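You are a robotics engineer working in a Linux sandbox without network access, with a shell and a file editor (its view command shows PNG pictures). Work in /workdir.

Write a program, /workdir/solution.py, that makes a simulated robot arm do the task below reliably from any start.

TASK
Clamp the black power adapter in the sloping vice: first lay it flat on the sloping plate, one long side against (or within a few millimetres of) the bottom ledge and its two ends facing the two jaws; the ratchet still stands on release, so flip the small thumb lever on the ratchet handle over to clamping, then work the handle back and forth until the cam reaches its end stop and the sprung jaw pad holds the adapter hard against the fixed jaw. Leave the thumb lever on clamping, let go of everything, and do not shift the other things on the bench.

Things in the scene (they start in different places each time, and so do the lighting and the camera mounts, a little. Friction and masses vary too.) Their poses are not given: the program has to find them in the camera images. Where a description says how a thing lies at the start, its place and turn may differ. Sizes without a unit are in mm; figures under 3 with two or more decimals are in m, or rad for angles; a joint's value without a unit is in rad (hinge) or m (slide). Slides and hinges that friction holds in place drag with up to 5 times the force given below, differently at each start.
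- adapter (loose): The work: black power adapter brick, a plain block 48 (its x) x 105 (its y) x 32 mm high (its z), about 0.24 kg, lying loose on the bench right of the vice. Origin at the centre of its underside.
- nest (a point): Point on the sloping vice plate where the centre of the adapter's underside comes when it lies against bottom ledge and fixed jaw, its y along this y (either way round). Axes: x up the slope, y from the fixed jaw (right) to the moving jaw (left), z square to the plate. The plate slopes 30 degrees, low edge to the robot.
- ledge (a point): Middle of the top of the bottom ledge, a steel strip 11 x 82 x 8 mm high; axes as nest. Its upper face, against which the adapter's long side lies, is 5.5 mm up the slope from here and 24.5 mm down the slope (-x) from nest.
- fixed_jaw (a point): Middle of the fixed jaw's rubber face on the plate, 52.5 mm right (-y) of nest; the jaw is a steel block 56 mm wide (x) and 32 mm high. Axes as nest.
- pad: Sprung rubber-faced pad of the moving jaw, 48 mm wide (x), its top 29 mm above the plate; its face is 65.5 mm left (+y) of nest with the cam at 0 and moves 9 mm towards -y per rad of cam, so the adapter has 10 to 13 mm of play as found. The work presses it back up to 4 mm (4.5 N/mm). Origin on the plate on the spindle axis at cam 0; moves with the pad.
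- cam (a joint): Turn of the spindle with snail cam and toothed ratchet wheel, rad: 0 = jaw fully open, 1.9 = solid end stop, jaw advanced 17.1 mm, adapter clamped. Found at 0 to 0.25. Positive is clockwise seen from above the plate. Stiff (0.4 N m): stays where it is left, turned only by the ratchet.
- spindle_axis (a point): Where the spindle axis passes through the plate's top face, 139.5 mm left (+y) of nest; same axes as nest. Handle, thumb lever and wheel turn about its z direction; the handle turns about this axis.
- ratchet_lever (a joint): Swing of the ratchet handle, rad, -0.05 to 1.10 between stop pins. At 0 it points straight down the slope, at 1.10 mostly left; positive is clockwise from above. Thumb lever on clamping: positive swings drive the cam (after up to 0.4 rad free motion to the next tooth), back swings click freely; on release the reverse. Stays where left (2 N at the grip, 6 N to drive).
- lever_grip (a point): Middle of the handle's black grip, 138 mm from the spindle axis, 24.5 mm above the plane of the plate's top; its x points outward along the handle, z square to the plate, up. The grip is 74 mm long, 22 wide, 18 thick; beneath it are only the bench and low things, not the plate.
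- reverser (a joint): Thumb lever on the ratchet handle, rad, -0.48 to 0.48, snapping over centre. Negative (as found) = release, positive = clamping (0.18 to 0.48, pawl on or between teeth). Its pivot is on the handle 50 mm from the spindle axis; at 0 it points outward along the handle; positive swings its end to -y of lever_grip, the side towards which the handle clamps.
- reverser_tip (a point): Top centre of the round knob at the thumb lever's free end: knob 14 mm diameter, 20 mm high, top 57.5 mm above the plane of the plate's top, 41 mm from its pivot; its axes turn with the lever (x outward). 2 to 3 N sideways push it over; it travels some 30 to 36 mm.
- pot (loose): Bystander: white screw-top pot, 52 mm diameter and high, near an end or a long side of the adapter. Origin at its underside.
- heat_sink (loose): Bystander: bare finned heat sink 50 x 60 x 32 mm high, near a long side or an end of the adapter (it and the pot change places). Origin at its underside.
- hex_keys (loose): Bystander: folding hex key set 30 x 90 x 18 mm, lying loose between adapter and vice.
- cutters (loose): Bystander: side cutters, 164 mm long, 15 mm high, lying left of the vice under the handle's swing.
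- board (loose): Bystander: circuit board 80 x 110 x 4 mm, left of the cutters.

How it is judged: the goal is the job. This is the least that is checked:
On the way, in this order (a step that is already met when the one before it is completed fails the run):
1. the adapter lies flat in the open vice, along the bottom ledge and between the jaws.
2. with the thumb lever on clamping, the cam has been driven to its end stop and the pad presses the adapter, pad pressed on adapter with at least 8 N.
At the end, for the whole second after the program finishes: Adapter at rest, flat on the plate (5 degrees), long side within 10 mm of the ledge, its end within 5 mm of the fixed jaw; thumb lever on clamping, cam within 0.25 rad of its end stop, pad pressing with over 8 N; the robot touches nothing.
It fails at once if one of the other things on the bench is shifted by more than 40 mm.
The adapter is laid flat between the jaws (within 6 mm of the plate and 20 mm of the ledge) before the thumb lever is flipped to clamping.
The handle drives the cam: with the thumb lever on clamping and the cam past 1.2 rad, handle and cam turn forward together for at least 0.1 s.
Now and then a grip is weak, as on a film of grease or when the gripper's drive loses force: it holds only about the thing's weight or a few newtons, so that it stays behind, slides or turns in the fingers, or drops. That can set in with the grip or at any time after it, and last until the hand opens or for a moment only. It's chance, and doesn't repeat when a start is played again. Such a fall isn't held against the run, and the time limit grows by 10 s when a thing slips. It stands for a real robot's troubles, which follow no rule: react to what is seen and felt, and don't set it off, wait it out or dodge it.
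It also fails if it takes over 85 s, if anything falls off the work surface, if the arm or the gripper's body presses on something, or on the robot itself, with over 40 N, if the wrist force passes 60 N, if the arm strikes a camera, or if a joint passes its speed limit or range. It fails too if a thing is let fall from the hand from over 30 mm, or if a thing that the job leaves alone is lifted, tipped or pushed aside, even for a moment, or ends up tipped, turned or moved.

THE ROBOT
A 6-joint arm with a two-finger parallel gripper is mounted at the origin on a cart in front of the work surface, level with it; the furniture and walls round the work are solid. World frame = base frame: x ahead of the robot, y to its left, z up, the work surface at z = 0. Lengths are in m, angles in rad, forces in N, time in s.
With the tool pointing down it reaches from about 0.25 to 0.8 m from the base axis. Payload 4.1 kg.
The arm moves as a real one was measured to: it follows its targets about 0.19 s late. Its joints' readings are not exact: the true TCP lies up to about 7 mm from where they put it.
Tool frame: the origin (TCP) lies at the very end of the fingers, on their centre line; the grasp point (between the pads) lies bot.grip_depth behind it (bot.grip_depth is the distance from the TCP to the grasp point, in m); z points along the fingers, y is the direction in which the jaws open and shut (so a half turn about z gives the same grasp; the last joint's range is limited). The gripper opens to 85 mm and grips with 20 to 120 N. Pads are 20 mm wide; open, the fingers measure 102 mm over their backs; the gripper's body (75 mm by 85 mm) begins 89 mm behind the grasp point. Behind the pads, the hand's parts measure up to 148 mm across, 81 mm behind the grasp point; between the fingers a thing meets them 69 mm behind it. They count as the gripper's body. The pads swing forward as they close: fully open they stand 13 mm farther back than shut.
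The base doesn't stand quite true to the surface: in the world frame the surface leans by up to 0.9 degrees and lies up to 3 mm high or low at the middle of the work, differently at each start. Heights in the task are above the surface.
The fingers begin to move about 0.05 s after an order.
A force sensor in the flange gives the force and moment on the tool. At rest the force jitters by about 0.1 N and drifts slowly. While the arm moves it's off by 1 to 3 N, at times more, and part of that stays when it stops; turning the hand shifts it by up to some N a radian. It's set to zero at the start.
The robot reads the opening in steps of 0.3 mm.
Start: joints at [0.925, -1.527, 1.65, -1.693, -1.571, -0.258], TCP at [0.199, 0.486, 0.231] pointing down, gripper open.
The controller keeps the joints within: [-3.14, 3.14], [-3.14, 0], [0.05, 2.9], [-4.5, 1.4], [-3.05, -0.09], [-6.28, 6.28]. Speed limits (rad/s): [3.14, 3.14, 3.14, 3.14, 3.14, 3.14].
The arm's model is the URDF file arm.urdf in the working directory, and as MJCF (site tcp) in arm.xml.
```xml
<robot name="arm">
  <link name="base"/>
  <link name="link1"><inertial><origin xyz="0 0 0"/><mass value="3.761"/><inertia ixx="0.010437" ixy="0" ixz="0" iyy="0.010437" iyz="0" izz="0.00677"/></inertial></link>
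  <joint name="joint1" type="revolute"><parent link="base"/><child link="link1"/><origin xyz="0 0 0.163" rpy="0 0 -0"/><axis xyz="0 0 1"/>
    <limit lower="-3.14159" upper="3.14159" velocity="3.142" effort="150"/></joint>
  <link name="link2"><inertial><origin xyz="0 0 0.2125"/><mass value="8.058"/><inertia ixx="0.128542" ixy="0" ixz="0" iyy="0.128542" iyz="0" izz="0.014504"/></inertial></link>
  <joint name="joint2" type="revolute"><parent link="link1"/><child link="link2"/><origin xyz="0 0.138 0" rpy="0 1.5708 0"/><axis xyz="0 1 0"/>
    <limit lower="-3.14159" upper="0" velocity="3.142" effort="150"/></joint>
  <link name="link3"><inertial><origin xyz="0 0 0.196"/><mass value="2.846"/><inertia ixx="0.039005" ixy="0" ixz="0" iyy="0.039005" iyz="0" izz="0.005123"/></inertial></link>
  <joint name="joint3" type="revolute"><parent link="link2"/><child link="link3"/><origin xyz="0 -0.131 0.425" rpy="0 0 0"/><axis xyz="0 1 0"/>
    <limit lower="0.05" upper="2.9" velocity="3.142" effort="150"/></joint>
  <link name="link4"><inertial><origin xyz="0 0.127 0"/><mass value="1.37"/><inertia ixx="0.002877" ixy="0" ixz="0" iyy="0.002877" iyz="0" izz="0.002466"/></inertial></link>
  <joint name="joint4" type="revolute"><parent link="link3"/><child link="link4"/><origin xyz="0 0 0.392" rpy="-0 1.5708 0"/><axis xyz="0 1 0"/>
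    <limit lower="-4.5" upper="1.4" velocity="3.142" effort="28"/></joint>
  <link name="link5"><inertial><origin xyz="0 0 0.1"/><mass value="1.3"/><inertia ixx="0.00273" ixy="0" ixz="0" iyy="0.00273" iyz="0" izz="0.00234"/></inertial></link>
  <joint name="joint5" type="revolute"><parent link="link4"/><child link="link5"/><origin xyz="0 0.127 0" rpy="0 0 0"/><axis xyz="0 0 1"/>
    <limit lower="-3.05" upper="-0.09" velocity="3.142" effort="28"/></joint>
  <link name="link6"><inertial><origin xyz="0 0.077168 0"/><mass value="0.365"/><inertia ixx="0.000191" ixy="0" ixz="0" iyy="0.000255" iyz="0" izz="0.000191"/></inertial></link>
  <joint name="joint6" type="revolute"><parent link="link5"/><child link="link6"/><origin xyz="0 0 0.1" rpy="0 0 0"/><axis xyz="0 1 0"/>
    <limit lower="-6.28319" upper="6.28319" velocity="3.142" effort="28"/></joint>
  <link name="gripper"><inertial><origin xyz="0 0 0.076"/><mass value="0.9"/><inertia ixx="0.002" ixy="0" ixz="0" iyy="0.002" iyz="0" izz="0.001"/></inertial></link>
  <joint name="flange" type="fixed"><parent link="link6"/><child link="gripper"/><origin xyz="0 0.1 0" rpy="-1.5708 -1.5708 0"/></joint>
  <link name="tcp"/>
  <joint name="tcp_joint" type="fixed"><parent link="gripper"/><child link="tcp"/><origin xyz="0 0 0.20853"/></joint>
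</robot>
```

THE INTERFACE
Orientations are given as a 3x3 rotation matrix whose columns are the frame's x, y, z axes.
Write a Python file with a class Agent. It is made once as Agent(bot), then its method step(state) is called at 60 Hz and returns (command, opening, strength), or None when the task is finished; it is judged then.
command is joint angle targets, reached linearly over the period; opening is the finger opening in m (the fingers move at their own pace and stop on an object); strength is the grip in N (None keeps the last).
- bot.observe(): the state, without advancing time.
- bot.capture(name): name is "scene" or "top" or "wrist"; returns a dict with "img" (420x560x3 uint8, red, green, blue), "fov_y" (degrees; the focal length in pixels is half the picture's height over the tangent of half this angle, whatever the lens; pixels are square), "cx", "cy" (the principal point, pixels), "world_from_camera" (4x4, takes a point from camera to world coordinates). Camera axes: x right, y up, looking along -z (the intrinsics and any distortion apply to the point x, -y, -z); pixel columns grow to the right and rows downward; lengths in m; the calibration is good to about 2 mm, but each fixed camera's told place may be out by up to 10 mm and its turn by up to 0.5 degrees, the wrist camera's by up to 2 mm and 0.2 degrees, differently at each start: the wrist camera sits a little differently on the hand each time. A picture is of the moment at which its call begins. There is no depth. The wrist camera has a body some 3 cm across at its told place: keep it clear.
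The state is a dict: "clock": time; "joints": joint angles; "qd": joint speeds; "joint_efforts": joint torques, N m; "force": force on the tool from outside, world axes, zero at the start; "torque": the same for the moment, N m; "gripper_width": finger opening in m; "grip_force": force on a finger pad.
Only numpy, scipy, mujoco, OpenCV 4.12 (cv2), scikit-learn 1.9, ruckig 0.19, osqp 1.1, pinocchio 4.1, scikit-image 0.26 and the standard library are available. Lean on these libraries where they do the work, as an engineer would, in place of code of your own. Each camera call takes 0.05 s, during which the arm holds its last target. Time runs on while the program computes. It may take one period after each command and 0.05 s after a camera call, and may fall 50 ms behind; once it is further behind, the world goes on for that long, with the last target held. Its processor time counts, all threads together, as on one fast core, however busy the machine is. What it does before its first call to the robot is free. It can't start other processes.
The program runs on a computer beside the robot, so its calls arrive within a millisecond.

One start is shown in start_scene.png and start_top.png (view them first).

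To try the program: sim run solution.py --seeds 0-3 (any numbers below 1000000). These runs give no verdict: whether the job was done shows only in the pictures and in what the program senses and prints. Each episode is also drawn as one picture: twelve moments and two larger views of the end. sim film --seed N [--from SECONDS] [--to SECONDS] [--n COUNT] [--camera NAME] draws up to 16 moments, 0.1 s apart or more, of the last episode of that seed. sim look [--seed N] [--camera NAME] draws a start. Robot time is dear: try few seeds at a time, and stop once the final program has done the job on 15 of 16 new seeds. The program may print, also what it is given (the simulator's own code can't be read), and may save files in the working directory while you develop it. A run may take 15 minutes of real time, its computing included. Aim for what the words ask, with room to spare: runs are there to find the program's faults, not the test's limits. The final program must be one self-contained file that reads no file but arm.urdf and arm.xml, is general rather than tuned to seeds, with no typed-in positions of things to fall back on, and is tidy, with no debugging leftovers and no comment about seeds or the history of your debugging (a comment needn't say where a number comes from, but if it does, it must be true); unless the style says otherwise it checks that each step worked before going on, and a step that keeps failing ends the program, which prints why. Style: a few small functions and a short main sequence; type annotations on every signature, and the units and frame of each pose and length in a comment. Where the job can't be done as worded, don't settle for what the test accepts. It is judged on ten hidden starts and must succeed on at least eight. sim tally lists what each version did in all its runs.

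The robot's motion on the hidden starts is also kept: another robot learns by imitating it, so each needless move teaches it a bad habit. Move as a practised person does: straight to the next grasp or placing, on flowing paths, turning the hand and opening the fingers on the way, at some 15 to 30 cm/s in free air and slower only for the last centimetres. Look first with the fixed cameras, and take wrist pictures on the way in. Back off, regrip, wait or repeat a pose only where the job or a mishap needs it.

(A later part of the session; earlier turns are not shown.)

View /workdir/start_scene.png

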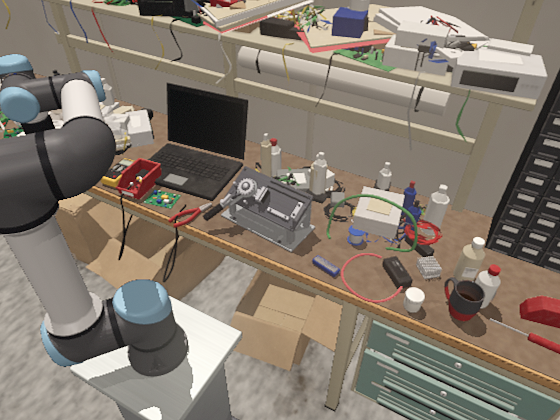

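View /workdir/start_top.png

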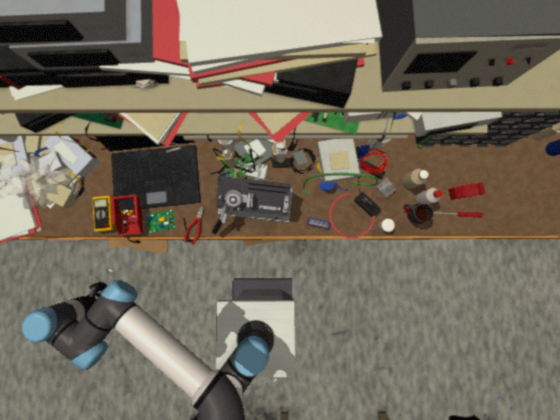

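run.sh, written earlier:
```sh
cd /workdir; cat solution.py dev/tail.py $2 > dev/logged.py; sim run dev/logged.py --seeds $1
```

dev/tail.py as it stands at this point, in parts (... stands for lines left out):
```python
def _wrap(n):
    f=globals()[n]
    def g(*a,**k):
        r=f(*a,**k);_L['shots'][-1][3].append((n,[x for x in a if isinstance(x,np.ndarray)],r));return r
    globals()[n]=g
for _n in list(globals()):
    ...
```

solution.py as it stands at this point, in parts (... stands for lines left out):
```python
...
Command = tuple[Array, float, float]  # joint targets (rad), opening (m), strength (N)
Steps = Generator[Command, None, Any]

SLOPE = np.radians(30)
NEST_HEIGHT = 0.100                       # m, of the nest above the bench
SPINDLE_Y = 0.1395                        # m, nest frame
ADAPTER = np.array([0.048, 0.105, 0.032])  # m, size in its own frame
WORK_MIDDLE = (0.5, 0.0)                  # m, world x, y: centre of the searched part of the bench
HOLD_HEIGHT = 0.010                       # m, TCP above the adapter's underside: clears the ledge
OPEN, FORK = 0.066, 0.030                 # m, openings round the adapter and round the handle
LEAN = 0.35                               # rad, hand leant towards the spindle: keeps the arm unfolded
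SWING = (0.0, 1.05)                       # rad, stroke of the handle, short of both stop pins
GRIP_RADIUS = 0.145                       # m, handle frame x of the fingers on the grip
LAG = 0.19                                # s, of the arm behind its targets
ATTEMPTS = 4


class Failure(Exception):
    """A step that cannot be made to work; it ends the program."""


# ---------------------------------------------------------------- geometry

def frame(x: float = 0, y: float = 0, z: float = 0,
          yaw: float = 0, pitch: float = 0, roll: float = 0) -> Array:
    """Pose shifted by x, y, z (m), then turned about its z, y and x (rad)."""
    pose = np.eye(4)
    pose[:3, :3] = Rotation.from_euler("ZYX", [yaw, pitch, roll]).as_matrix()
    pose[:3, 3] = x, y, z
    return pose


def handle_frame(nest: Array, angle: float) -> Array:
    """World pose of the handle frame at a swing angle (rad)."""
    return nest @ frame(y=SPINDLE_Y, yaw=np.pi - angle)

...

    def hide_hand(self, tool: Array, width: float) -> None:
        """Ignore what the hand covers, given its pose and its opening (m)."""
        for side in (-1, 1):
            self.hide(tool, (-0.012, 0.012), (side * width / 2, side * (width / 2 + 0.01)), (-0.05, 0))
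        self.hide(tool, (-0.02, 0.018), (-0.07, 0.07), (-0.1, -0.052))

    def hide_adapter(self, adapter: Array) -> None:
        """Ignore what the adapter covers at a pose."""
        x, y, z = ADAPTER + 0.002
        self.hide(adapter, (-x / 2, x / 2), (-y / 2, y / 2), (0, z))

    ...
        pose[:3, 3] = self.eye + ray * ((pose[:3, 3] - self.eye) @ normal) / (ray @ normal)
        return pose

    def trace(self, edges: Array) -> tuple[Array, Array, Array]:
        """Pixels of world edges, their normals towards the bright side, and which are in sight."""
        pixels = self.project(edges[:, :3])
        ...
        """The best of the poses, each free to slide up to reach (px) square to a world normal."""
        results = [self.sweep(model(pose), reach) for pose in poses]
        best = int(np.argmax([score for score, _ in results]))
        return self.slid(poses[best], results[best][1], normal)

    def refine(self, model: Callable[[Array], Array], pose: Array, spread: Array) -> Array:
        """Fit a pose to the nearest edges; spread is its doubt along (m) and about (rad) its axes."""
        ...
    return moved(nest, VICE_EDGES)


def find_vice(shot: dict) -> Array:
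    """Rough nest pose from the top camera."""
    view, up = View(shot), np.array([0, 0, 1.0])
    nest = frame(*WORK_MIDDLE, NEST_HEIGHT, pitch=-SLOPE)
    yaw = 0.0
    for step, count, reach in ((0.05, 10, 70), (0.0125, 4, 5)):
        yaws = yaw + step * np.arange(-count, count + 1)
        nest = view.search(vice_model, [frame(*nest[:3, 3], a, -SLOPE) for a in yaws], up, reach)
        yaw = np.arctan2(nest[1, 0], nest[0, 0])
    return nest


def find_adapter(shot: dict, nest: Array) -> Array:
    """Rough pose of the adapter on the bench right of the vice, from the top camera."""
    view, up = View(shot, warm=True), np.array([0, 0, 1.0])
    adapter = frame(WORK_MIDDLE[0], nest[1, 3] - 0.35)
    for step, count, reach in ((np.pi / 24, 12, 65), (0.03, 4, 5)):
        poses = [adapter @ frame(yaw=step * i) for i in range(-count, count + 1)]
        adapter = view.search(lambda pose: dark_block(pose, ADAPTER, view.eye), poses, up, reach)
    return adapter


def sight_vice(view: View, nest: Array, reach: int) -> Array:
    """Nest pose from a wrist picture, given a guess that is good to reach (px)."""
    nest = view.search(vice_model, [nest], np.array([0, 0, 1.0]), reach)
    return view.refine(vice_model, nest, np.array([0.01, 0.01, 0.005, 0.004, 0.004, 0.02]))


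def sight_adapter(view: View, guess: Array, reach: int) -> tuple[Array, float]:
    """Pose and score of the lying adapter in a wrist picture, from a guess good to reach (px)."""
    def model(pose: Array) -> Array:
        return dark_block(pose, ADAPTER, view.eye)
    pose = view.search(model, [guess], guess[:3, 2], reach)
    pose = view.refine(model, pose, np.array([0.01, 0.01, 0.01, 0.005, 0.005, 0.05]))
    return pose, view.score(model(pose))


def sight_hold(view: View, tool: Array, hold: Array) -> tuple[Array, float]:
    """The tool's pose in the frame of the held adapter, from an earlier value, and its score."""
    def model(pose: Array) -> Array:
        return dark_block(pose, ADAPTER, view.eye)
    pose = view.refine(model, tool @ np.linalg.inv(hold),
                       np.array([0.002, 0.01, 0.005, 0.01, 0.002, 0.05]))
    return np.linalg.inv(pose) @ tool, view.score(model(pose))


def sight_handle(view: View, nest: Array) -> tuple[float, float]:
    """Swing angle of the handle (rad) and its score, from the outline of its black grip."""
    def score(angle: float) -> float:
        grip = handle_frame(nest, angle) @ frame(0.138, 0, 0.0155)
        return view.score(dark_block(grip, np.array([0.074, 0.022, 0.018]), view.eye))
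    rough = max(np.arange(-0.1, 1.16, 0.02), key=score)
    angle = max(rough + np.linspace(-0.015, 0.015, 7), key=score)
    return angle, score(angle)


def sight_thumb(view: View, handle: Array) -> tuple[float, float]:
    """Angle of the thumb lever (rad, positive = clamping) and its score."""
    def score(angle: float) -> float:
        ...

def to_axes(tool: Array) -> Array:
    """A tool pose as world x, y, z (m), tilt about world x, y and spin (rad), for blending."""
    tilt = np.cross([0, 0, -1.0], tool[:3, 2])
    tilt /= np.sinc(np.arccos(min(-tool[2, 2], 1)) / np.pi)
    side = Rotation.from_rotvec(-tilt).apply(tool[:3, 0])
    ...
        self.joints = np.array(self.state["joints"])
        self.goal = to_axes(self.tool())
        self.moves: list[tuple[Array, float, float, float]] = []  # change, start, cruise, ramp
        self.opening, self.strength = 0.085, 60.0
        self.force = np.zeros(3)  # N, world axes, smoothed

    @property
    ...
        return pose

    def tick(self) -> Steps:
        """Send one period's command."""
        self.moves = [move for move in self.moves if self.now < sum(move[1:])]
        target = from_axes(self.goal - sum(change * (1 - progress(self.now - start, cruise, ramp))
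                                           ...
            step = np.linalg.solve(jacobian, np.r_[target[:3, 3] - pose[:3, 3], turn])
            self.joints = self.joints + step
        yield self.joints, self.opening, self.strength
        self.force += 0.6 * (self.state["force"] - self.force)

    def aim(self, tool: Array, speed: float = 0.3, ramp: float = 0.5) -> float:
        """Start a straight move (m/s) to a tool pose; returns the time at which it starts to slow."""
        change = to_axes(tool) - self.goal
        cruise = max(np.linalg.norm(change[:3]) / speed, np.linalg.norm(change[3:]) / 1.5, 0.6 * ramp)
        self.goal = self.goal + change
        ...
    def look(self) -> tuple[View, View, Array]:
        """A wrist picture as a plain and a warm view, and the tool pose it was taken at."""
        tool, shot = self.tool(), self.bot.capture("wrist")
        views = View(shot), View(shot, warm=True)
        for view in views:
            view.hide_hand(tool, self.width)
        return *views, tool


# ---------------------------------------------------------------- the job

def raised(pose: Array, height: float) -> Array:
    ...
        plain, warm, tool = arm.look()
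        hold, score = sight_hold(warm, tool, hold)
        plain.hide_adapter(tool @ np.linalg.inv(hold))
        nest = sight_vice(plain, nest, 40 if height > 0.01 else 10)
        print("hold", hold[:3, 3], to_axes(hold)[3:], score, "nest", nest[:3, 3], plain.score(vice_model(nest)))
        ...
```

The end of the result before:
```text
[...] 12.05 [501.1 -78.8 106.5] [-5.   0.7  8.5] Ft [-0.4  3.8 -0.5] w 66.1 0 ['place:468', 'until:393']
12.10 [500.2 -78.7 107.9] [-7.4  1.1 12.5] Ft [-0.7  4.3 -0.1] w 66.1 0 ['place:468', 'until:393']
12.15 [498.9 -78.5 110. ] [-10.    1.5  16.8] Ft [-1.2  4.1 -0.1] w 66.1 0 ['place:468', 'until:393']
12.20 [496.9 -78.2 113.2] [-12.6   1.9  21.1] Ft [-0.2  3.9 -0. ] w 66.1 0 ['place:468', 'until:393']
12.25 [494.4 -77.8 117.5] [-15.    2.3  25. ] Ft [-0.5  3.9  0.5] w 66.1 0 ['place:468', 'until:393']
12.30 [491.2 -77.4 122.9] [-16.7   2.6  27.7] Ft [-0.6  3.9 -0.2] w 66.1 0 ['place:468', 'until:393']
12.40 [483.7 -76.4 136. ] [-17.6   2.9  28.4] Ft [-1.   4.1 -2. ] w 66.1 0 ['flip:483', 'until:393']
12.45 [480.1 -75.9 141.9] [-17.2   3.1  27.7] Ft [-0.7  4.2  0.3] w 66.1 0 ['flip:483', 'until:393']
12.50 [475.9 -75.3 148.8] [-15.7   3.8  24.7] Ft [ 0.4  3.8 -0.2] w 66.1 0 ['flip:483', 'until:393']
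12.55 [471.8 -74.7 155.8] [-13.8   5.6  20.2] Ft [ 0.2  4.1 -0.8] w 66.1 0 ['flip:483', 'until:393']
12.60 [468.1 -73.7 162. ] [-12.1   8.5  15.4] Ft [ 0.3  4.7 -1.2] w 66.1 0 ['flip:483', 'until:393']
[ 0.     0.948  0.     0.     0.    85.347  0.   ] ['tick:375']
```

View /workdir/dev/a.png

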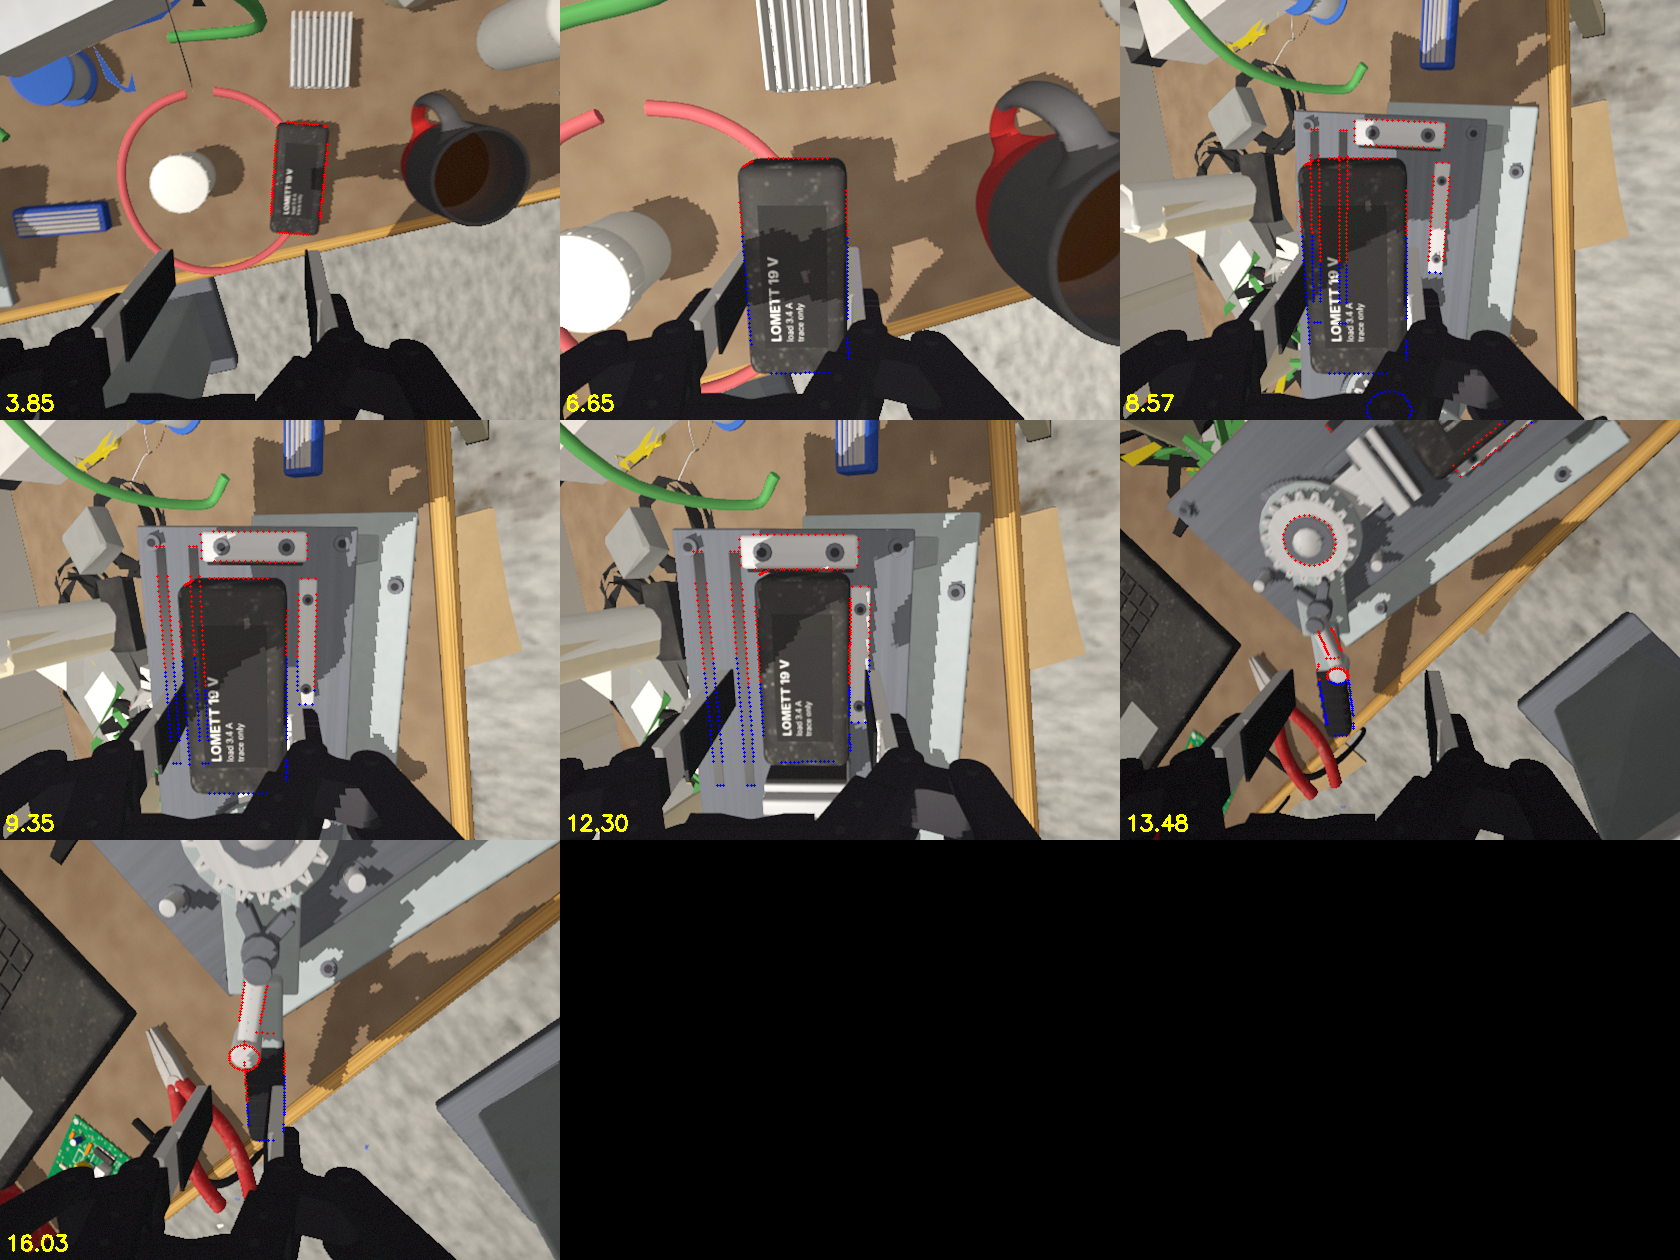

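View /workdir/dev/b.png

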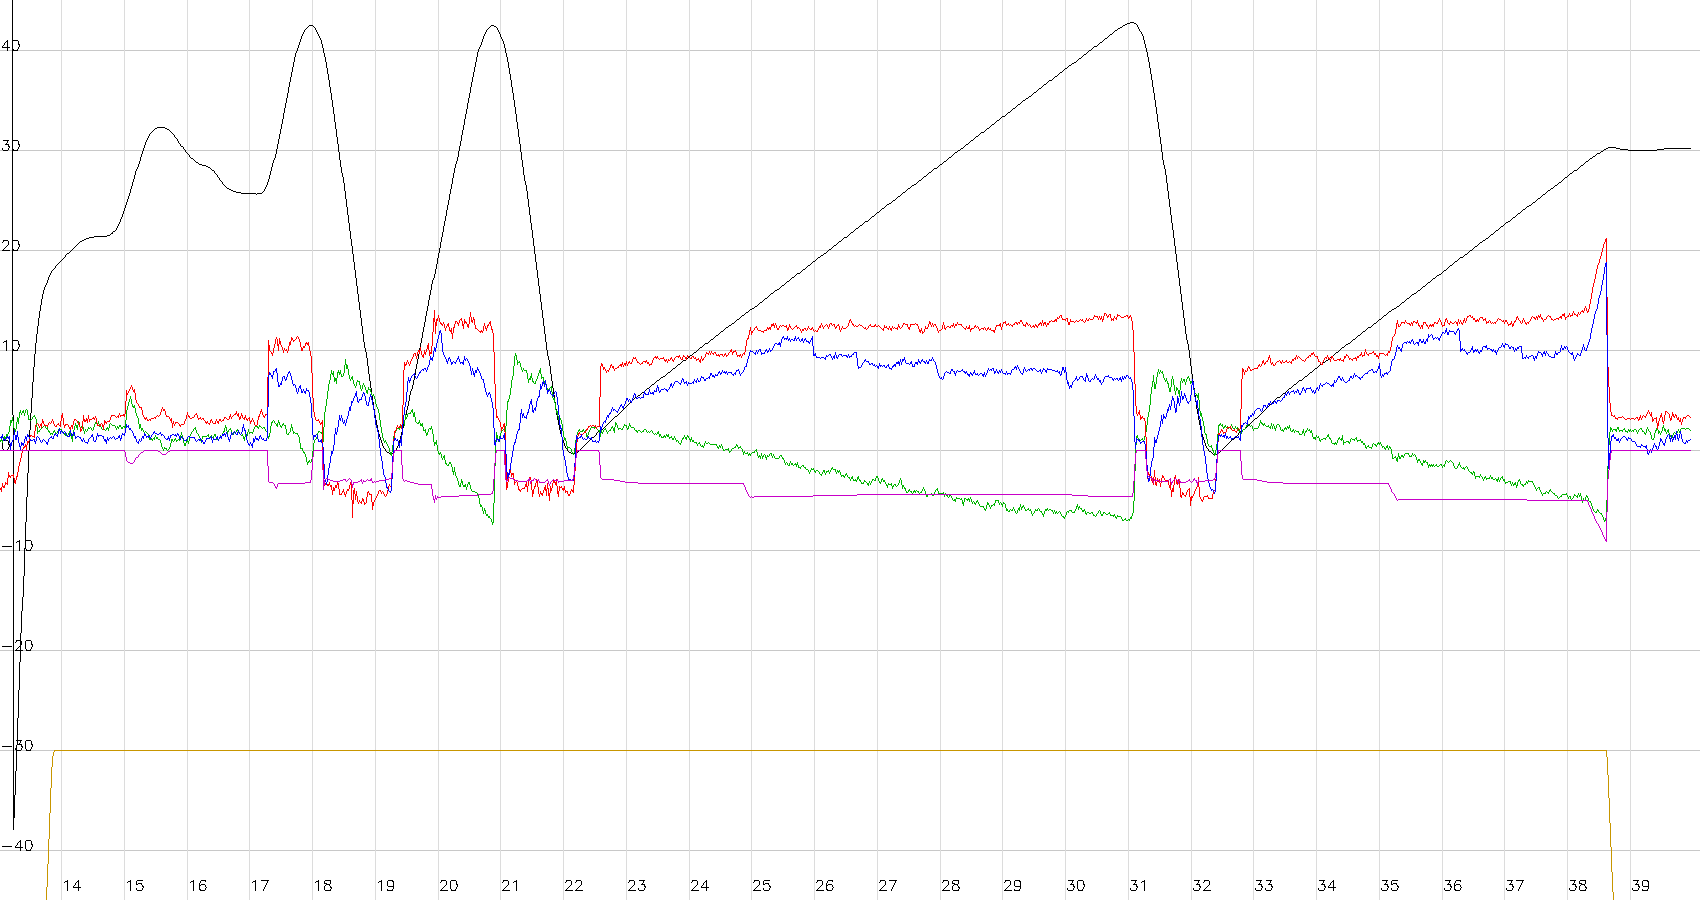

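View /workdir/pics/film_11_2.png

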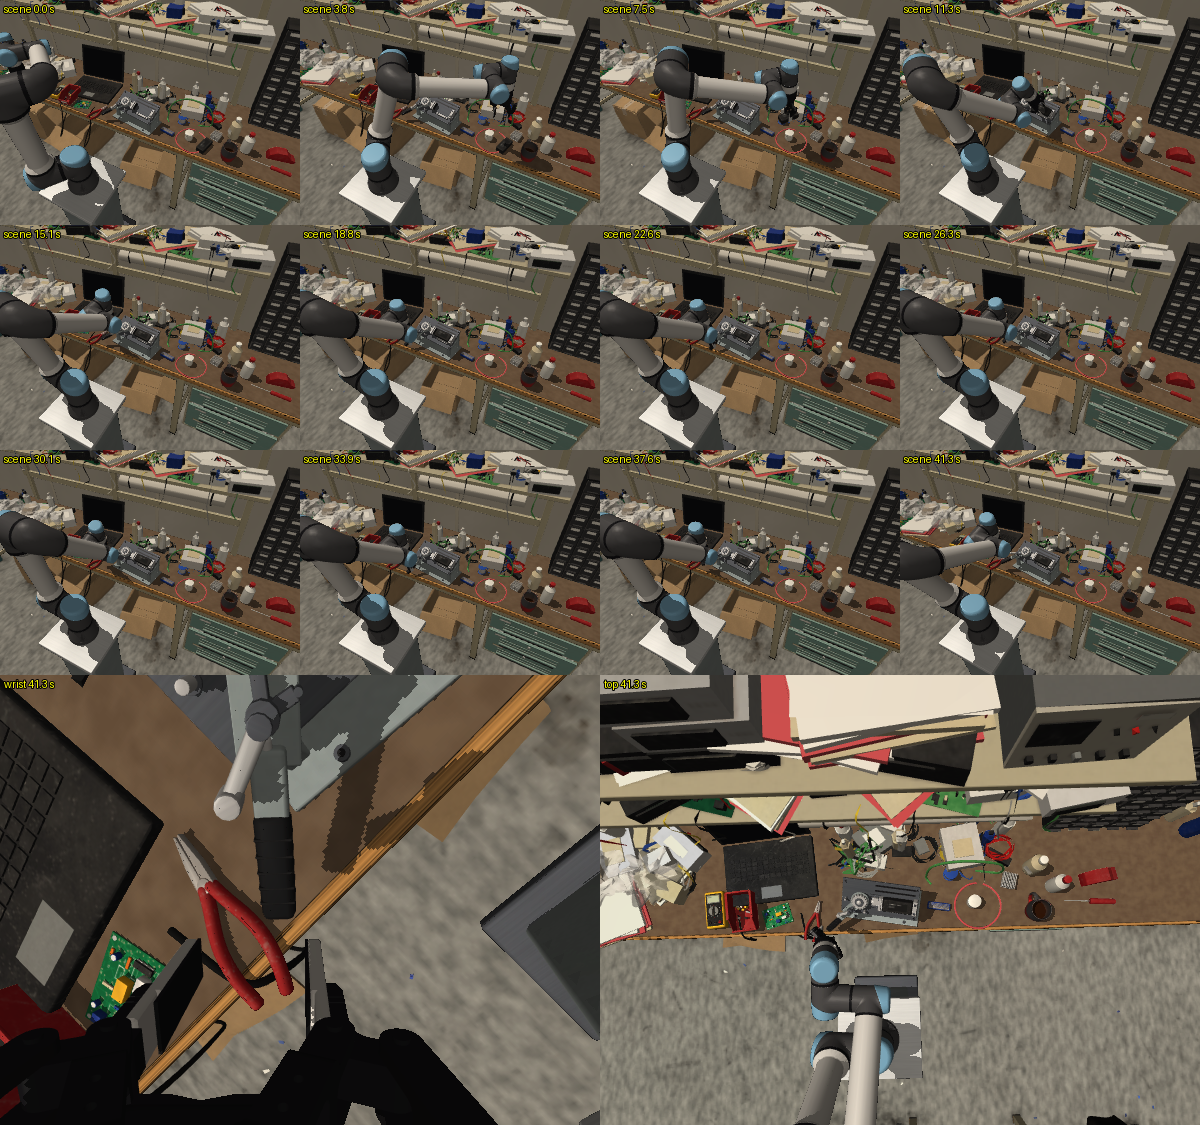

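```bash
cd /workdir; python - <<'E'
s=open('solution.py').read()
def rep(a,b):
    global s
    assert a in s,a
    s=s.replace(a,b)
def between(a,b,new):
    global s
    i=s.index(a);j=s.index(b,i);s=s[:i]+new+s[j:]
between("SLOPE = ","# ---------------------------------------------------------------- geometry",'''SLOPE = np.radians(30)
NEST_HEIGHT = 0.100                        # m, of the nest above the bench
SPINDLE_Y = 0.1395                         # m, nest frame
ADAPTER = np.array([0.048, 0.105, 0.032])  # m, size in its own frame
WORK_MIDDLE = (0.5, 0.0)                   # m, world x, y: the searches spread out from here
UP = np.array([0, 0, 1.0])

TRAVEL_HEIGHT = 0.18    # m, world z of the TCP at which hand and adapter clear the vice
HOLD_HEIGHT = 0.012     # m, TCP above the adapter's underside, so that the fingers clear the ledge
HALF_PLAY = 0.005       # m, nest frame y that leaves the adapter midway between the jaws
OPEN = 0.066            # m, opening round the adapter
FORK = 0.030            # m, opening round knob and handle: loose, so that the arm cannot bind them
LEAN = 0.35             # rad, of the hand towards the spindle, which keeps the arm from folding up
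GRIP_RADIUS = 0.145     # m, handle frame x of the fingers on the grip
SLACK = 0.028           # rad, by which the hand leads the handle that it pushes
SWING = (0.02, 1.03)    # rad, the handle's usable range, short of both stop pins
TOOTH = 2 * np.pi / 18  # rad, pitch of the ratchet wheel
CAM_FOUND, CAM_STOP = 0.25, 1.9  # rad, the most the cam is found at, and its end stop
LAG = 0.19              # s, of the arm behind its targets
ATTEMPTS = 4


class Mishap(Exception):
    """A step went wrong in a way that another attempt may mend."""


class Failure(Exception):
    """A step cannot be made to work; this ends the program."""


''')
between("        for side in (-1, 1):\n            self.hide","    def hide_adapter",'''        for side in (-1, 1):
            pad = side * width / 2
            self.hide(tool, (-0.012, 0.012), (pad, pad + side * 0.01), (-0.07, 0))
            self.hide(tool, (-0.018, 0.012), (pad - side * 0.005, side * 0.07), (-0.1, -0.07))
        self.hide(tool, (-0.02, 0.004), (-0.07, 0.07), (-0.11, -0.1))

''')
rep('''        return self.slid(poses[best], results[best][1], normal)
''','''        return self.slid(poses[best], results[best][1], normal)
''')
rep('''    def trace(self''','''    def outline(self, adapter: Array) -> Array:
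        """World edges of the adapter at a pose, as this camera would see it."""
        return dark_block(adapter, ADAPTER, self.eye)

    def trace(self''')
between("def find_vice","def sight_handle",'''def find_vice(shot: dict) -> Array:
    """Rough nest pose from a top picture."""
    view = View(shot)
    nest = frame(*WORK_MIDDLE, NEST_HEIGHT, pitch=-SLOPE)
    for step, count, reach in ((0.05, 10, 70), (0.0125, 4, 5)):  # rad, steps each way, px
        yaws = np.arctan2(nest[1, 0], nest[0, 0]) + step * np.arange(-count, count + 1)
        nest = view.search(vice_model, [frame(*nest[:3, 3], yaw, -SLOPE) for yaw in yaws], UP, reach)
    if view.score(vice_model(nest)) < 0.25:
        raise Failure("the top camera does not show the vice")
    return nest


def find_adapter(shot: dict, supports: list[tuple[Array, int]]) -> Array:
    """Rough adapter pose from a top picture; it lies within so many px of a support's pose."""
    view, found = View(shot, warm=True), []
    for pose, first_reach in supports:
        for step, count, reach in ((np.pi / 24, 12, first_reach), (0.03, 4, 5)):
            poses = [pose @ frame(yaw=step * i) for i in range(-count, count + 1)]
            pose = view.search(view.outline, poses, pose[:3, 2], reach)
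        found.append(pose)
    adapter = max(found, key=lambda pose: view.score(view.outline(pose)))
    if view.score(view.outline(adapter)) < 0.45:
        raise Failure("the top camera does not show the adapter lying flat")
    return adapter


def sight_vice(view: View, guess: Array, reach: int) -> tuple[Array, float]:
    """Nest pose and its score from a wrist picture, given a guess good to reach (px)."""
    nest = view.search(vice_model, [guess], UP, reach)
    nest = view.refine(vice_model, nest, np.array([0.01, 0.01, 0.005, 0.004, 0.004, 0.02]))
    return nest, view.score(vice_model(nest))


def sight_adapter(view: View, guess: Array, reach: int, turns: int) -> tuple[Array, float]:
    """Pose and score of the lying adapter, from a guess good to reach (px) and turns of 0.1 rad."""
    poses = [guess @ frame(yaw=0.1 * i) for i in range(-turns, turns + 1)]
    pose = view.search(view.outline, poses, guess[:3, 2], reach)
    pose = view.refine(view.outline, pose, np.array([0.01, 0.01, 0.01, 0.005, 0.005, 0.05]))
    return pose, view.score(view.outline(pose))


def sight_hold(view: View, tool: Array, hold: Array) -> tuple[Array, float]:
    """The hold (tool pose in the held adapter's frame) and its score, from an earlier hold."""
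    def fit(guess: Array) -> tuple[Array, float]:
        pose = view.refine(view.outline, guess, np.array([0.002, 0.01, 0.01, 0.01, 0.002, 0.1]))
        return np.linalg.inv(pose) @ tool, view.score(view.outline(pose))
    before = tool @ np.linalg.inv(hold)
    best = fit(before)
    if best[1] < 0.65:  # it may have slid or swung between the pads
        poses = [before @ frame(0, y, z, roll=roll) for y in (-0.008, 0, 0.008)
                 for z in (0, -0.006, -0.012) for roll in np.arange(-0.4, 0.5, 0.2)]
        other = fit(max(poses, key=lambda pose: view.score(view.outline(pose))))
        best = max(best, other, key=lambda result: result[1])
    return best


''')
rep("np.cross([0, 0, -1.0], tool[:3, 2])","np.cross(-UP, tool[:3, 2])")
rep("        self.opening, self.strength = 0.085, 60.0\n","        self.opening, self.strength = 0.085, 25.0  # m, N\n        self.carrying = False\n")
rep('''        """Send one period's command."""''','''        """Send one period's command, and notice if a carried adapter is lost."""''')
rep('''        self.force += 0.6 * (self.state["force"] - self.force)
''','''        self.force += 0.6 * (self.state["force"] - self.force)
        if self.carrying and self.width < ADAPTER[0] - 0.008:
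            self.carrying = False
            raise Mishap("the adapter slipped out of the fingers")
''')
rep('''        views = View(shot), View''','''        self.state = self.bot.observe()
        views = View(shot), View''')
between("# ---------------------------------------------------------------- the job","class Agent",'''# ---------------------------------------------------------------- laying the adapter in the vice

def rise(arm: Arm) -> float:
    """Start lifting the hand straight up to travel height; returns when the move starts to slow."""
    return arm.aim(frame(z=max(TRAVEL_HEIGHT - arm.goal[2], 0)) @ from_axes(arm.goal), 0.25)


def is_over(arm: Arm, pose: Array) -> bool:
    """Whether the hand is more or less above a pose."""
    return np.linalg.norm(arm.tool()[:2, 3] - pose[:2, 3]) < 0.05


def release(arm: Arm) -> Steps:
    """Open the fingers clear of the adapter."""
    arm.carrying, arm.opening = False, OPEN
    yield from arm.until(arm.now + 0.2)


def reach_adapter(arm: Arm, adapter: Array, wary: bool) -> Steps:
    """Bring the open fingers round the adapter, sighting it on the way; returns its pose."""
    if not -2.8 < to_axes(adapter @ HAND_ON_ADAPTER)[5] <= np.pi - 2.8:  # the way round nearer the vice's
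        adapter = adapter @ frame(yaw=np.pi)
    arm.opening = OPEN
    above = adapter @ frame(z=0.10) @ HAND_ON_ADAPTER
    if not is_over(arm, adapter):
        yield from arm.until(arm.aim(frame(z=max(TRAVEL_HEIGHT - above[2, 3], 0)) @ above) - 0.1)
    yield from arm.until(arm.aim(above, 0.15) + (0.5 if wary else 0))
    adapter, score = sight_adapter(arm.look()[1], adapter, 50, 5 if wary else 0)
    if score < 0.55:
        raise Mishap("the wrist camera does not show the adapter where it was expected")
    yield from arm.until(arm.aim(adapter @ frame(z=0.04) @ HAND_ON_ADAPTER, 0.15))
    arm.aim(adapter @ HAND_ON_ADAPTER, 0.025 if wary else 0.1)
    if (yield from arm.until(arm.rest_time() - 0.1, arm.bump(7))):
        raise Mishap("the fingers met something beside the adapter")
    return adapter


def check_hold(arm: Arm, view: View, tool: Array, hold: Array) -> Array:
    """The hold as a wrist picture shows it, provided it is still fit for laying the adapter."""
    hold, score = sight_hold(view, tool, hold)
    if score < 0.45 or hold[2, 3] > ADAPTER[2] - 0.006 or abs(hold[1, 2]) > 0.35:
        raise Mishap("the adapter sits badly in the fingers")
    return hold


def lift(arm: Arm) -> Steps:
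    """Grip the adapter and lift it, checking that it comes along; returns the hold."""
    arm.opening = ADAPTER[0] - 0.018
    yield from arm.until(arm.now + 0.4)
    if abs(arm.width - ADAPTER[0]) > 0.006 or arm.state["grip_force"] < arm.strength / 2:
        raise Mishap("the fingers did not close firmly on the adapter")
    arm.carrying = True
    gripped = check_hold(arm, *arm.look()[1:], HAND_ON_ADAPTER)
    yield from arm.until(rise(arm) - 0.1)
    hold = check_hold(arm, *arm.look()[1:], gripped)
    if np.linalg.norm(hold[:3, 3] - gripped[:3, 3]) > 0.004:
        raise Mishap("the adapter is sliding in the fingers")
    return hold


def lay(arm: Arm, nest: Array, hold: Array) -> Steps:
    """Carry the adapter over, lower it between the jaws onto the plate; returns the nest pose."""
    def hand(height: float, up_slope: float = 0.003) -> Array:  # m, adapter in the nest frame
        return nest @ frame(up_slope, HALF_PLAY, height) @ hold
    yield from arm.until(arm.aim(hand(0.085)) + 0.1)
    yield from arm.until(arm.aim(hand(0.055), 0.06) - 0.05)
    for height, reach, delay in ((0.04, 40, 0.35), (0.018, 10, 0.2), (0.004, 5, 0.4)):  # m, px, s
        plain, warm, tool = arm.look()
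        hold = check_hold(arm, warm, tool, hold)
        plain.hide_adapter(tool @ np.linalg.inv(hold))
        nest, score = sight_vice(plain, nest, reach)
        if score < 0.4:
            raise Mishap("the wrist camera does not show the vice where it was expected")
        if (yield from arm.until(arm.aim(hand(height), 0.06, 0.4) + delay, arm.bump(6))):
            raise Mishap("the adapter met something on its way in")
    arm.aim(hand(-0.007, 0), 0.008, 0.2)
    yield from arm.until(arm.rest_time(), arm.bump(3))
    yield from release(arm)
    return nest


def check_seat(arm: Arm, nest: Array) -> Steps:
    """Draw the fingers out of the vice and see that the adapter lies there as it should."""
    yield from arm.until(arm.aim(nest @ frame(0, HALF_PLAY, 0.07) @ HAND_ON_ADAPTER, 0.2) + 0.15)
    adapter, score = sight_adapter(arm.look()[1], nest @ frame(y=HALF_PLAY), 15, 0)
    seat = np.linalg.inv(nest @ frame(y=HALF_PLAY)) @ adapter
    if score < 0.4 or abs(seat[1, 0]) > 0.1 or (abs(seat[:3, 3]) > [0.006, 0.009, 0.008]).any():
        raise Mishap("the adapter does not lie flat between the jaws")


def put_back(arm: Arm, adapter: Array) -> Steps:
    """Set a badly held adapter down gently on the pose it was taken from."""
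    if not is_over(arm, adapter):
        yield from arm.until(rise(arm) + 0.3)
        yield from arm.until(arm.aim(frame(z=TRAVEL_HEIGHT) @ adapter @ HAND_ON_ADAPTER))
    yield from arm.until(arm.aim(adapter @ frame(z=0.03) @ HAND_ON_ADAPTER, 0.15) + 0.4)
    arm.aim(adapter @ HAND_ON_ADAPTER, 0.02, 0.3)
    yield from arm.until(arm.rest_time(), arm.bump(4))


def bench(nest: Array) -> tuple[Array, int]:
    """The stretch of bench right of the vice: its middle, and its reach (px) in a top picture."""
    return frame(WORK_MIDDLE[0], nest[1, 3] - 0.35), 65


def recover(arm: Arm, nest: Array, adapter: Array, seen: bool) -> Steps:
    """Empty the hand after a mishap and find the adapter again; returns its rough pose."""
    arm.halt()
    if arm.carrying:
        try:
            yield from put_back(arm, adapter)
        except Mishap:
            arm.halt()
    yield from release(arm)
    if seen and is_over(arm, adapter):
        return adapter
    yield from arm.until(rise(arm) + 0.2)
    arm.aim(frame(0.35, nest[1, 3] + 0.3, TRAVEL_HEIGHT + 0.04, roll=np.pi))  # out of the top view
    yield from arm.until(arm.rest_time())
    before_vice = frame(nest[0, 3] - 0.12, nest[1, 3])
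    return find_adapter(arm.bot.capture("top"), [bench(nest), (before_vice, 25), (nest, 18)])


def load_vice(arm: Arm, nest: Array, adapter: Array) -> Steps:
    """Lay the adapter in the vice, trying again after mishaps; returns the refined nest pose."""
    for attempt in range(ATTEMPTS):
        seen = False
        try:
            adapter = yield from reach_adapter(arm, adapter, wary=attempt > 0)
            seen = True
            nest = yield from lay(arm, nest, (yield from lift(arm)))
            adapter = nest @ frame(y=HALF_PLAY)
            yield from check_seat(arm, nest)
            return nest
        except Mishap as mishap:
            print(f"Mishap: {mishap}")
            adapter = yield from recover(arm, nest, adapter, seen)
    raise Failure(f"the adapter is not in the vice after {ATTEMPTS} attempts")


# ---------------------------------------------------------------- working the ratchet

def hand_on_handle(nest: Array, angle: float, x: float, y: float, z: float) -> Array:
    """Tool pose at a point (m) of the handle frame, jaws across the handle, camera inward."""
    return handle_frame(nest, angle) @ frame(x, y, z, np.pi, LEAN, np.pi)


def read_ratchet(plain: View, warm: View, nest: Array) -> tuple[float, float]:
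    """Angles (rad) of the handle and of the thumb lever in a wrist picture."""
    angle, handle_score = sight_handle(warm, nest)
    thumb, thumb_score = sight_thumb(plain, handle_frame(nest, angle))
    if handle_score < 0.25 or thumb_score < 0.15:
        raise Mishap("the wrist camera does not show the handle and its thumb lever")
    return angle, thumb


def push_knob(arm: Arm, nest: Array, angle: float, thumb: float) -> Steps:
    """Straddle the knob, push it over centre and slide off it, out along the handle."""
    knob = -0.041 * np.sin(thumb)  # m, handle frame y
    arm.opening, arm.strength = FORK, 60.0
    yield from arm.until(arm.aim(hand_on_handle(nest, angle, 0.089, knob, 0.075), 0.15) + 0.1)
    for x, y, z, speed, delay in ((0.089, knob, 0.046, 0.08, 0.25), (0.089, -0.016, 0.046, 0.06, 0.3),
                                  (GRIP_RADIUS, -0.008, 0.048, 0.15, 0.1)):  # m, m/s, s
        slowing = arm.aim(hand_on_handle(nest, angle, x, y, z), speed, 0.35)
        if (yield from arm.until(slowing + delay, arm.bump(25))):
            raise Mishap("the fingers caught on the ratchet")
    yield from arm.until(arm.aim(hand_on_handle(nest, angle, GRIP_RADIUS, 0, 0.042), 0.1, 0.3))


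def flip_thumb_lever(arm: Arm, nest: Array) -> Steps:
    """Set the thumb lever to clamping; returns the refined nest pose and the handle angle (rad)."""
    angle = np.mean(SWING)
    for attempt in range(ATTEMPTS):
        try:
            yield from arm.until(arm.aim(hand_on_handle(nest, angle, 0.09, 0, 0.115)) + 0.3 + attempt)
            plain, warm, _ = arm.look()
            plain.hide_adapter(nest @ frame(y=HALF_PLAY))
            sighted, score = sight_vice(plain, nest, 10)
            nest = sighted if score > 0.25 else nest
            angle, thumb = read_ratchet(plain, warm, nest)
            yield from push_knob(arm, nest, angle, thumb)
            angle, thumb = read_ratchet(*arm.look()[:2], nest)
            if thumb < 0.1:
                raise Mishap("the thumb lever did not go over")
            return nest, angle
        except Mishap as mishap:
            print(f"Mishap: {mishap}")
            yield from arm.until(rise(arm))
    raise Failure(f"the thumb lever is not on clamping after {ATTEMPTS} attempts")


def stroke(arm: Arm, nest: Array, start: float, end: float,
           wary_from: float = np.inf, limit: float = 35.0) -> Steps:
    """Swing the hand between handle angles (rad), slowly past wary_from.

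    Returns the usual push (N) in the stroke's last part, or None, halted, once it passes the limit (N).
    """
    fast, slow, pickup = 1.3, 0.3, 5.0  # rad/s, rad/s, rad/s^2
    angle, speed, sense, pushes = start, 0.0, np.sign(end - start), []
    while (left := sense * (end - angle)) > 1e-4:
        speed = min(speed + pickup / 60, fast, np.sqrt(2 * pickup * left),
                    np.sqrt(slow ** 2 + pickup * max(wary_from - angle, 0)))
        angle += sense * min(speed / 60, left)
        arm.goal = to_axes(hand_on_handle(nest, angle, GRIP_RADIUS, 0, 0.016))
        yield from arm.tick()
        push = 2 * arm.state["grip_force"]  # the reading is the mean of two pads, and one pushes
        if push > limit:
            arm.halt()
            return None
        if left < 0.15:
            pushes.append(push)
    yield from arm.until(arm.now + 0.12)
    return float(np.median(pushes))


def work_handle(arm: Arm, nest: Array, angle: float) -> Steps:
    """Take the grip between the fingers and ratchet until the cam stalls on its end stop."""
    slowing = arm.aim(hand_on_handle(nest, angle, GRIP_RADIUS, 0, 0.016), 0.07, 0.35)
    if (yield from arm.until(slowing + 0.3, arm.bump(10))):
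        raise Failure("the fingers do not go round the handle")
    hand, top = angle, SWING[1] + SLACK
    if angle > 0.45:  # too little swing left for a useful stroke
        angle = SWING[0]
    cam, limit = CAM_FOUND, 35.0  # rad, the most the cam can have reached; N
    bite = angle                  # rad, the earliest handle angle at which the pawl can drive
    for _ in range(7):
        if angle < hand and (yield from stroke(arm, nest, hand, angle - SLACK)) is None:
            raise Failure("the handle does not swing back")
        hand = angle - SLACK if angle < hand else hand
        stop_from = bite + CAM_STOP - cam
        push = yield from stroke(arm, nest, hand, top, stop_from, limit)
        if push is None:
            if stop_from > top:
                raise Failure("the cam jammed short of its end stop")
            return
        cam += SWING[1] - bite
        limit = push + 7 if cam + 2 * TOOTH > CAM_STOP else limit
        bite = SWING[1] - 2 * TOOTH
        hand, angle = top, bite - 0.14
    raise Failure("the cam never reached its end stop")


def let_go(arm: Arm, nest: Array) -> Steps:
    """Open the fingers and draw them off the handle."""
    arm.opening = FORK + 0.02
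    yield from arm.until(arm.now + 0.15)
    arm.aim(frame(*(0.07 * nest[:3, 2])) @ arm.tool(), 0.2)
    yield from arm.until(arm.rest_time())


def job(arm: Arm) -> Steps:
    """The main sequence."""
    shot = arm.bot.capture("top")
    nest = find_vice(shot)
    adapter = find_adapter(shot, [bench(nest)])
    yield from arm.tick()
    nest = yield from load_vice(arm, nest, adapter)
    nest, angle = yield from flip_thumb_lever(arm, nest)
    yield from work_handle(arm, nest, angle)
    yield from let_go(arm, nest)
    print("Done: the adapter is seated and the cam has stalled on its end stop")


''')
open('solution.py','w').write(s)
t=open('dev/tail.py').read()
t=t.replace(",r));return r",""",r))
        if isinstance(r,tuple): print('%.2f'%_L['log'][-1][0]['clock'],n[6:],(np.r_[r[0][:3,3]*1000,r[0][1,2]*57.3 if 'hold' in n else 0].round(1) if np.ndim(r[0]) else round(r[0],3)),'%.2f'%r[1])
        return r""")
t+='''
_st=stroke
def stroke(arm,nest,*a):
    r=yield from _st(arm,nest,*a);T=np.linalg.inv(nest@frame(y=SPINDLE_Y))@arm.tool();print('%.2f stroke'%arm.now,np.round(a,2),r,'at %.2f'%((np.pi-np.arctan2(T[1,3],T[0,3])+1)%6.2832-1));return r
'''
open('dev/tail.py','w').write(t)
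E
cat > dev/inspect_tail.py <<'E'
_job=job
def job(arm):
    yield from _job(arm)
    nest=[r for s in _L['shots'] for f,a,r in s[3] if f=='sight_vice'][-1][0]
    yield from arm.until(arm.aim(nest@frame(-.06,.08,.12,roll=np.pi))+.8)
    arm.look()
E
bash dev/run.sh 0-3 dev/inspect_tail.py
```

```text
seed 0: ran (43.33 s, 0.3 s of it while the program computed)
  peaks (forces smoothed over 0.04 s; joint_speed as a share of its limit): {'wrist_N': 6.27, 'joint_speed': 0.28}
  printed:
    3.68 adapter [ 502.  -400.3   -8.3    0. ] 0.81
    5.62 hold [-0.1  0.7  8.7 -0.2] 0.76
    Mishap: the adapter slipped out of the fingers
    7.40 adapter [ 502.5 -400.2   -7.     0. ] 0.82
    10.47 hold [-0.1  0.6 10.4 -0.2] 0.80
    11.12 hold [-0.1  0.6 10.5 -0.4] 0.82
    12.83 hold [-0.2  3.2 13.5 21.9] 0.53
    Mishap: the adapter sits badly in the fingers
    19.32 adapter [ 502.8 -400.2   -6.1    0. ] 0.82
    22.37 hold [-0.1  0.4 11.3 -0.1] 0.80
    23.02 hold [-0.2  0.3 11.5 -0.3] 0.82
    24.73 hold [-0.2  3.3 13.4 22.1] 0.53
    Mishap: the adapter sits badly in the fingers
    31.22 adapter [ 502.9 -399.6   -6.7    0. ] 0.82
    34.28 hold [-0.1  1.  10.5 -0.2] 0.80
    34.93 hold [-0.1  0.9 10.8 -0.3] 0.82
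    36.67 hold [-0.2  3.9 13.1 22. ] 0.53
    Mishap: the adapter sits badly in the fingers
    Stopped: the adapter is not in the vice after 4 attempts
    LOG fd35
seed 1: ran (36.83 s, 0.17 s of it while the program computed)
  peaks (forces smoothed over 0.04 s; joint_speed as a share of its limit): {'wrist_N': 17.99, 'joint_speed': 0.52}
  printed:
    3.98 adapter [ 468.4 -519.1   -5.7    0. ] 0.74
    5.88 hold [-1.9  0.4 11.4 -0.2] 0.79
    6.53 hold [-1.9  0.4 11.5 -0.4] 0.79
    8.95 hold [-2.   0.4 11.5 -0.6] 0.74
    8.95 vice [582.5   9.4  99.    0. ] 0.70
    9.72 hold [-2.   0.4 11.6 -0.7] 0.65
    9.72 vice [581.8   9.  100.5   0. ] 0.68
    10.32 hold [-2.   0.4 11.5 -0.7] 0.66
    10.32 vice [581.8   9.  100.5   0. ] 0.68
    12.72 adapter [581.6  11.2  99.3   0. ] 0.58
    13.83 vice [579.7  10.4 101.4   0. ] 0.43
    13.83 handle 0.59 0.75
    13.83 thumb -0.22 0.42
    16.28 handle 0.585 0.64
    16.28 thumb 0.2 0.53
    17.85 stroke [ 0.59 -0.01] 3.62578441912774 at 0.03
    19.03 stroke [-0.01  1.06  1.67 35.  ] 6.6536106169223785 at 1.02
    20.08 stroke [1.06 0.16] 3.365939859068021 at 0.20
    21.40 stroke [ 0.16  1.06  0.97 13.65] 6.339247226715088 at 1.03
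    22.45 stroke [1.06 0.16] 3.3740600233431906 at 0.20
    25.47 stroke [ 0.16  1.06  0.27 13.34] 6.337815821170807 at 1.03
    26.52 stroke [1.06 0.16] 3.333854415686801 at 0.20
    29.67 stroke [ 0.16  1.06 -0.42 13.34] 7.228272333741188 at 1.03
    30.72 stroke [1.06 0.16] 3.3637579187052324 at 0.20
    32.85 stroke [ 0.16  1.06 -1.12 14.23] None at 0.73
    Done: the adapter is seated and the cam has stalled on its end stop
    LOG 3864
seed 2: ran (36.41 s, 0.12 s of it while the program computed)
  peaks (forces smoothed over 0.04 s; joint_speed as a share of its limit): {'wrist_N': 26.15, 'joint_speed': 0.55}
  printed:
    3.87 adapter [ 483.4 -478.8  -14.9    0. ] 0.80
    5.85 hold [-0.3  0.3  8.4 -0. ] 0.79
    6.53 hold [-0.4  0.3  9.   0.1] 0.70
    8.50 hold [-0.4  0.6  7.8  0.1] 0.68
    8.50 vice [502.2 -83.9  99.5   0. ] 0.69
    9.18 hold [-0.3  0.7  7.8  0. ] 0.69
    9.18 vice [502.1 -84.3  99.5   0. ] 0.64
    9.82 hold [-0.3  0.8  7.7  0.1] 0.71
    9.82 vice [502.1 -84.4  99.7   0. ] 0.64
    12.20 adapter [502.9 -81.4  98.4   0. ] 0.59
    13.32 vice [501.5 -83.   98.2   0. ] 0.44
    13.32 handle 0.645 0.70
    13.32 thumb -0.24 0.32
    15.78 handle 0.64 0.68
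    15.78 thumb 0.18 0.51
    17.38 stroke [ 0.64 -0.01] 6.056970402714796 at 0.04
    18.57 stroke [-0.01  1.06  1.67 35.  ] 9.248382129881065 at 1.02
    19.62 stroke [1.06 0.16] 6.155793056823313 at 0.21
    20.93 stroke [ 0.16  1.06  0.97 16.25] 8.781994385062717 at 1.03
    21.98 stroke [1.06 0.16] 6.083846935071051 at 0.21
    25.00 stroke [ 0.16  1.06  0.27 15.78] 8.782761451439 at 1.04
    26.05 stroke [1.06 0.16] 6.0822788695804775 at 0.21
    29.20 stroke [ 0.16  1.06 -0.42 15.78] 9.682502479408868 at 1.04
    30.25 stroke [1.06 0.16] 6.152172741713002 at 0.21
    32.43 stroke [ 0.16  1.06 -1.12 16.68] None at 0.75
    Done: the adapter is seated and the cam has stalled on its end stop
    LOG ea73
seed 3: ran (60.02 s, 0.28 s of it while the program computed)
  peaks (forces smoothed over 0.04 s; joint_speed as a share of its limit): {'wrist_N': 25.08, 'joint_speed': 0.54}
  printed:
    3.76 adapter [ 501.1 -410.   -12.1    0. ] 0.82
    5.72 hold [-0.7  1.1  9.  -0.1] 0.78
    6.41 hold [-0.7  1.1  9.6 -0.2] 0.80
    8.12 hold [-0.7  4.5 12.1 22. ] 0.53
    Mishap: the adapter sits badly in the fingers
    14.53 adapter [ 501.7 -410.   -10.1    0. ] 0.81
    17.57 hold [-0.7  0.4 11.2 -0. ] 0.79
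    18.24 hold [-0.7  0.5 11.3 -0.1] 0.79
    19.96 hold [-0.7  3.3 13.5 22.1] 0.52
    Mishap: the adapter sits badly in the fingers
    26.39 adapter [ 502.2 -409.8   -9.6    0. ] 0.82
    29.44 hold [-0.6  0.3 11.5 -0.1] 0.79
    30.11 hold [-0.6  0.4 11.4 -0.2] 0.80
    31.82 hold [-0.6  0.3 11.4 -0.1] 0.51
    31.82 vice [549.9 -72.1  99.9   0. ] 0.51
    32.51 hold [-0.7  0.4 11.4 -0.2] 0.68
    32.51 vice [549.6 -72.2 100.8   0. ] 0.60
    33.12 hold [-1.   0.4 11.2 -0.1] 0.65
    33.12 vice [549.6 -72.3 100.8   0. ] 0.59
    35.73 adapter [550.1 -67.5  97.7   0. ] 0.58
    36.84 vice [549.5 -70.6 100.4   0. ] 0.46
    36.84 handle 0.78 0.74
    36.84 thumb -0.18 0.44
    39.27 handle 0.775 0.67
    39.27 thumb 0.22 0.54
    40.99 stroke [ 0.78 -0.01] 4.561729715787806 at 0.03
    42.17 stroke [-0.01  1.06  1.67 35.  ] 8.165780763010844 at 1.02
    43.23 stroke [1.06 0.16] 4.529767831263598 at 0.20
    44.54 stroke [ 0.16  1.06  0.97 15.17] 7.6700127954245545 at 1.03
    45.59 stroke [1.06 0.16] 4.519225120602641 at 0.20
    48.61 stroke [ 0.16  1.06  0.27 14.67] 7.8590433086355915 at 1.04
    49.66 stroke [1.06 0.16] 4.518542073637946 at 0.20
    52.81 stroke [ 0.16  1.06 -0.42 14.86] 8.828623716108268 at 1.04
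    53.86 stroke [1.06 0.16] 4.529503428057069 at 0.20
    56.02 stroke [ 0.16  1.06 -1.12 15.83] None at 0.74
    Done: the adapter is seated and the cam has stalled on its end stop
    LOG d8a4
seed 0 drawn, picture: /workdir/pics/film_15_0.png
seed 1 drawn, picture: /workdir/pics/film_15_1.png
seed 2 drawn, picture: /workdir/pics/film_15_2.png
seed 3 drawn, picture: /workdir/pics/film_15_3.png
4 run
```

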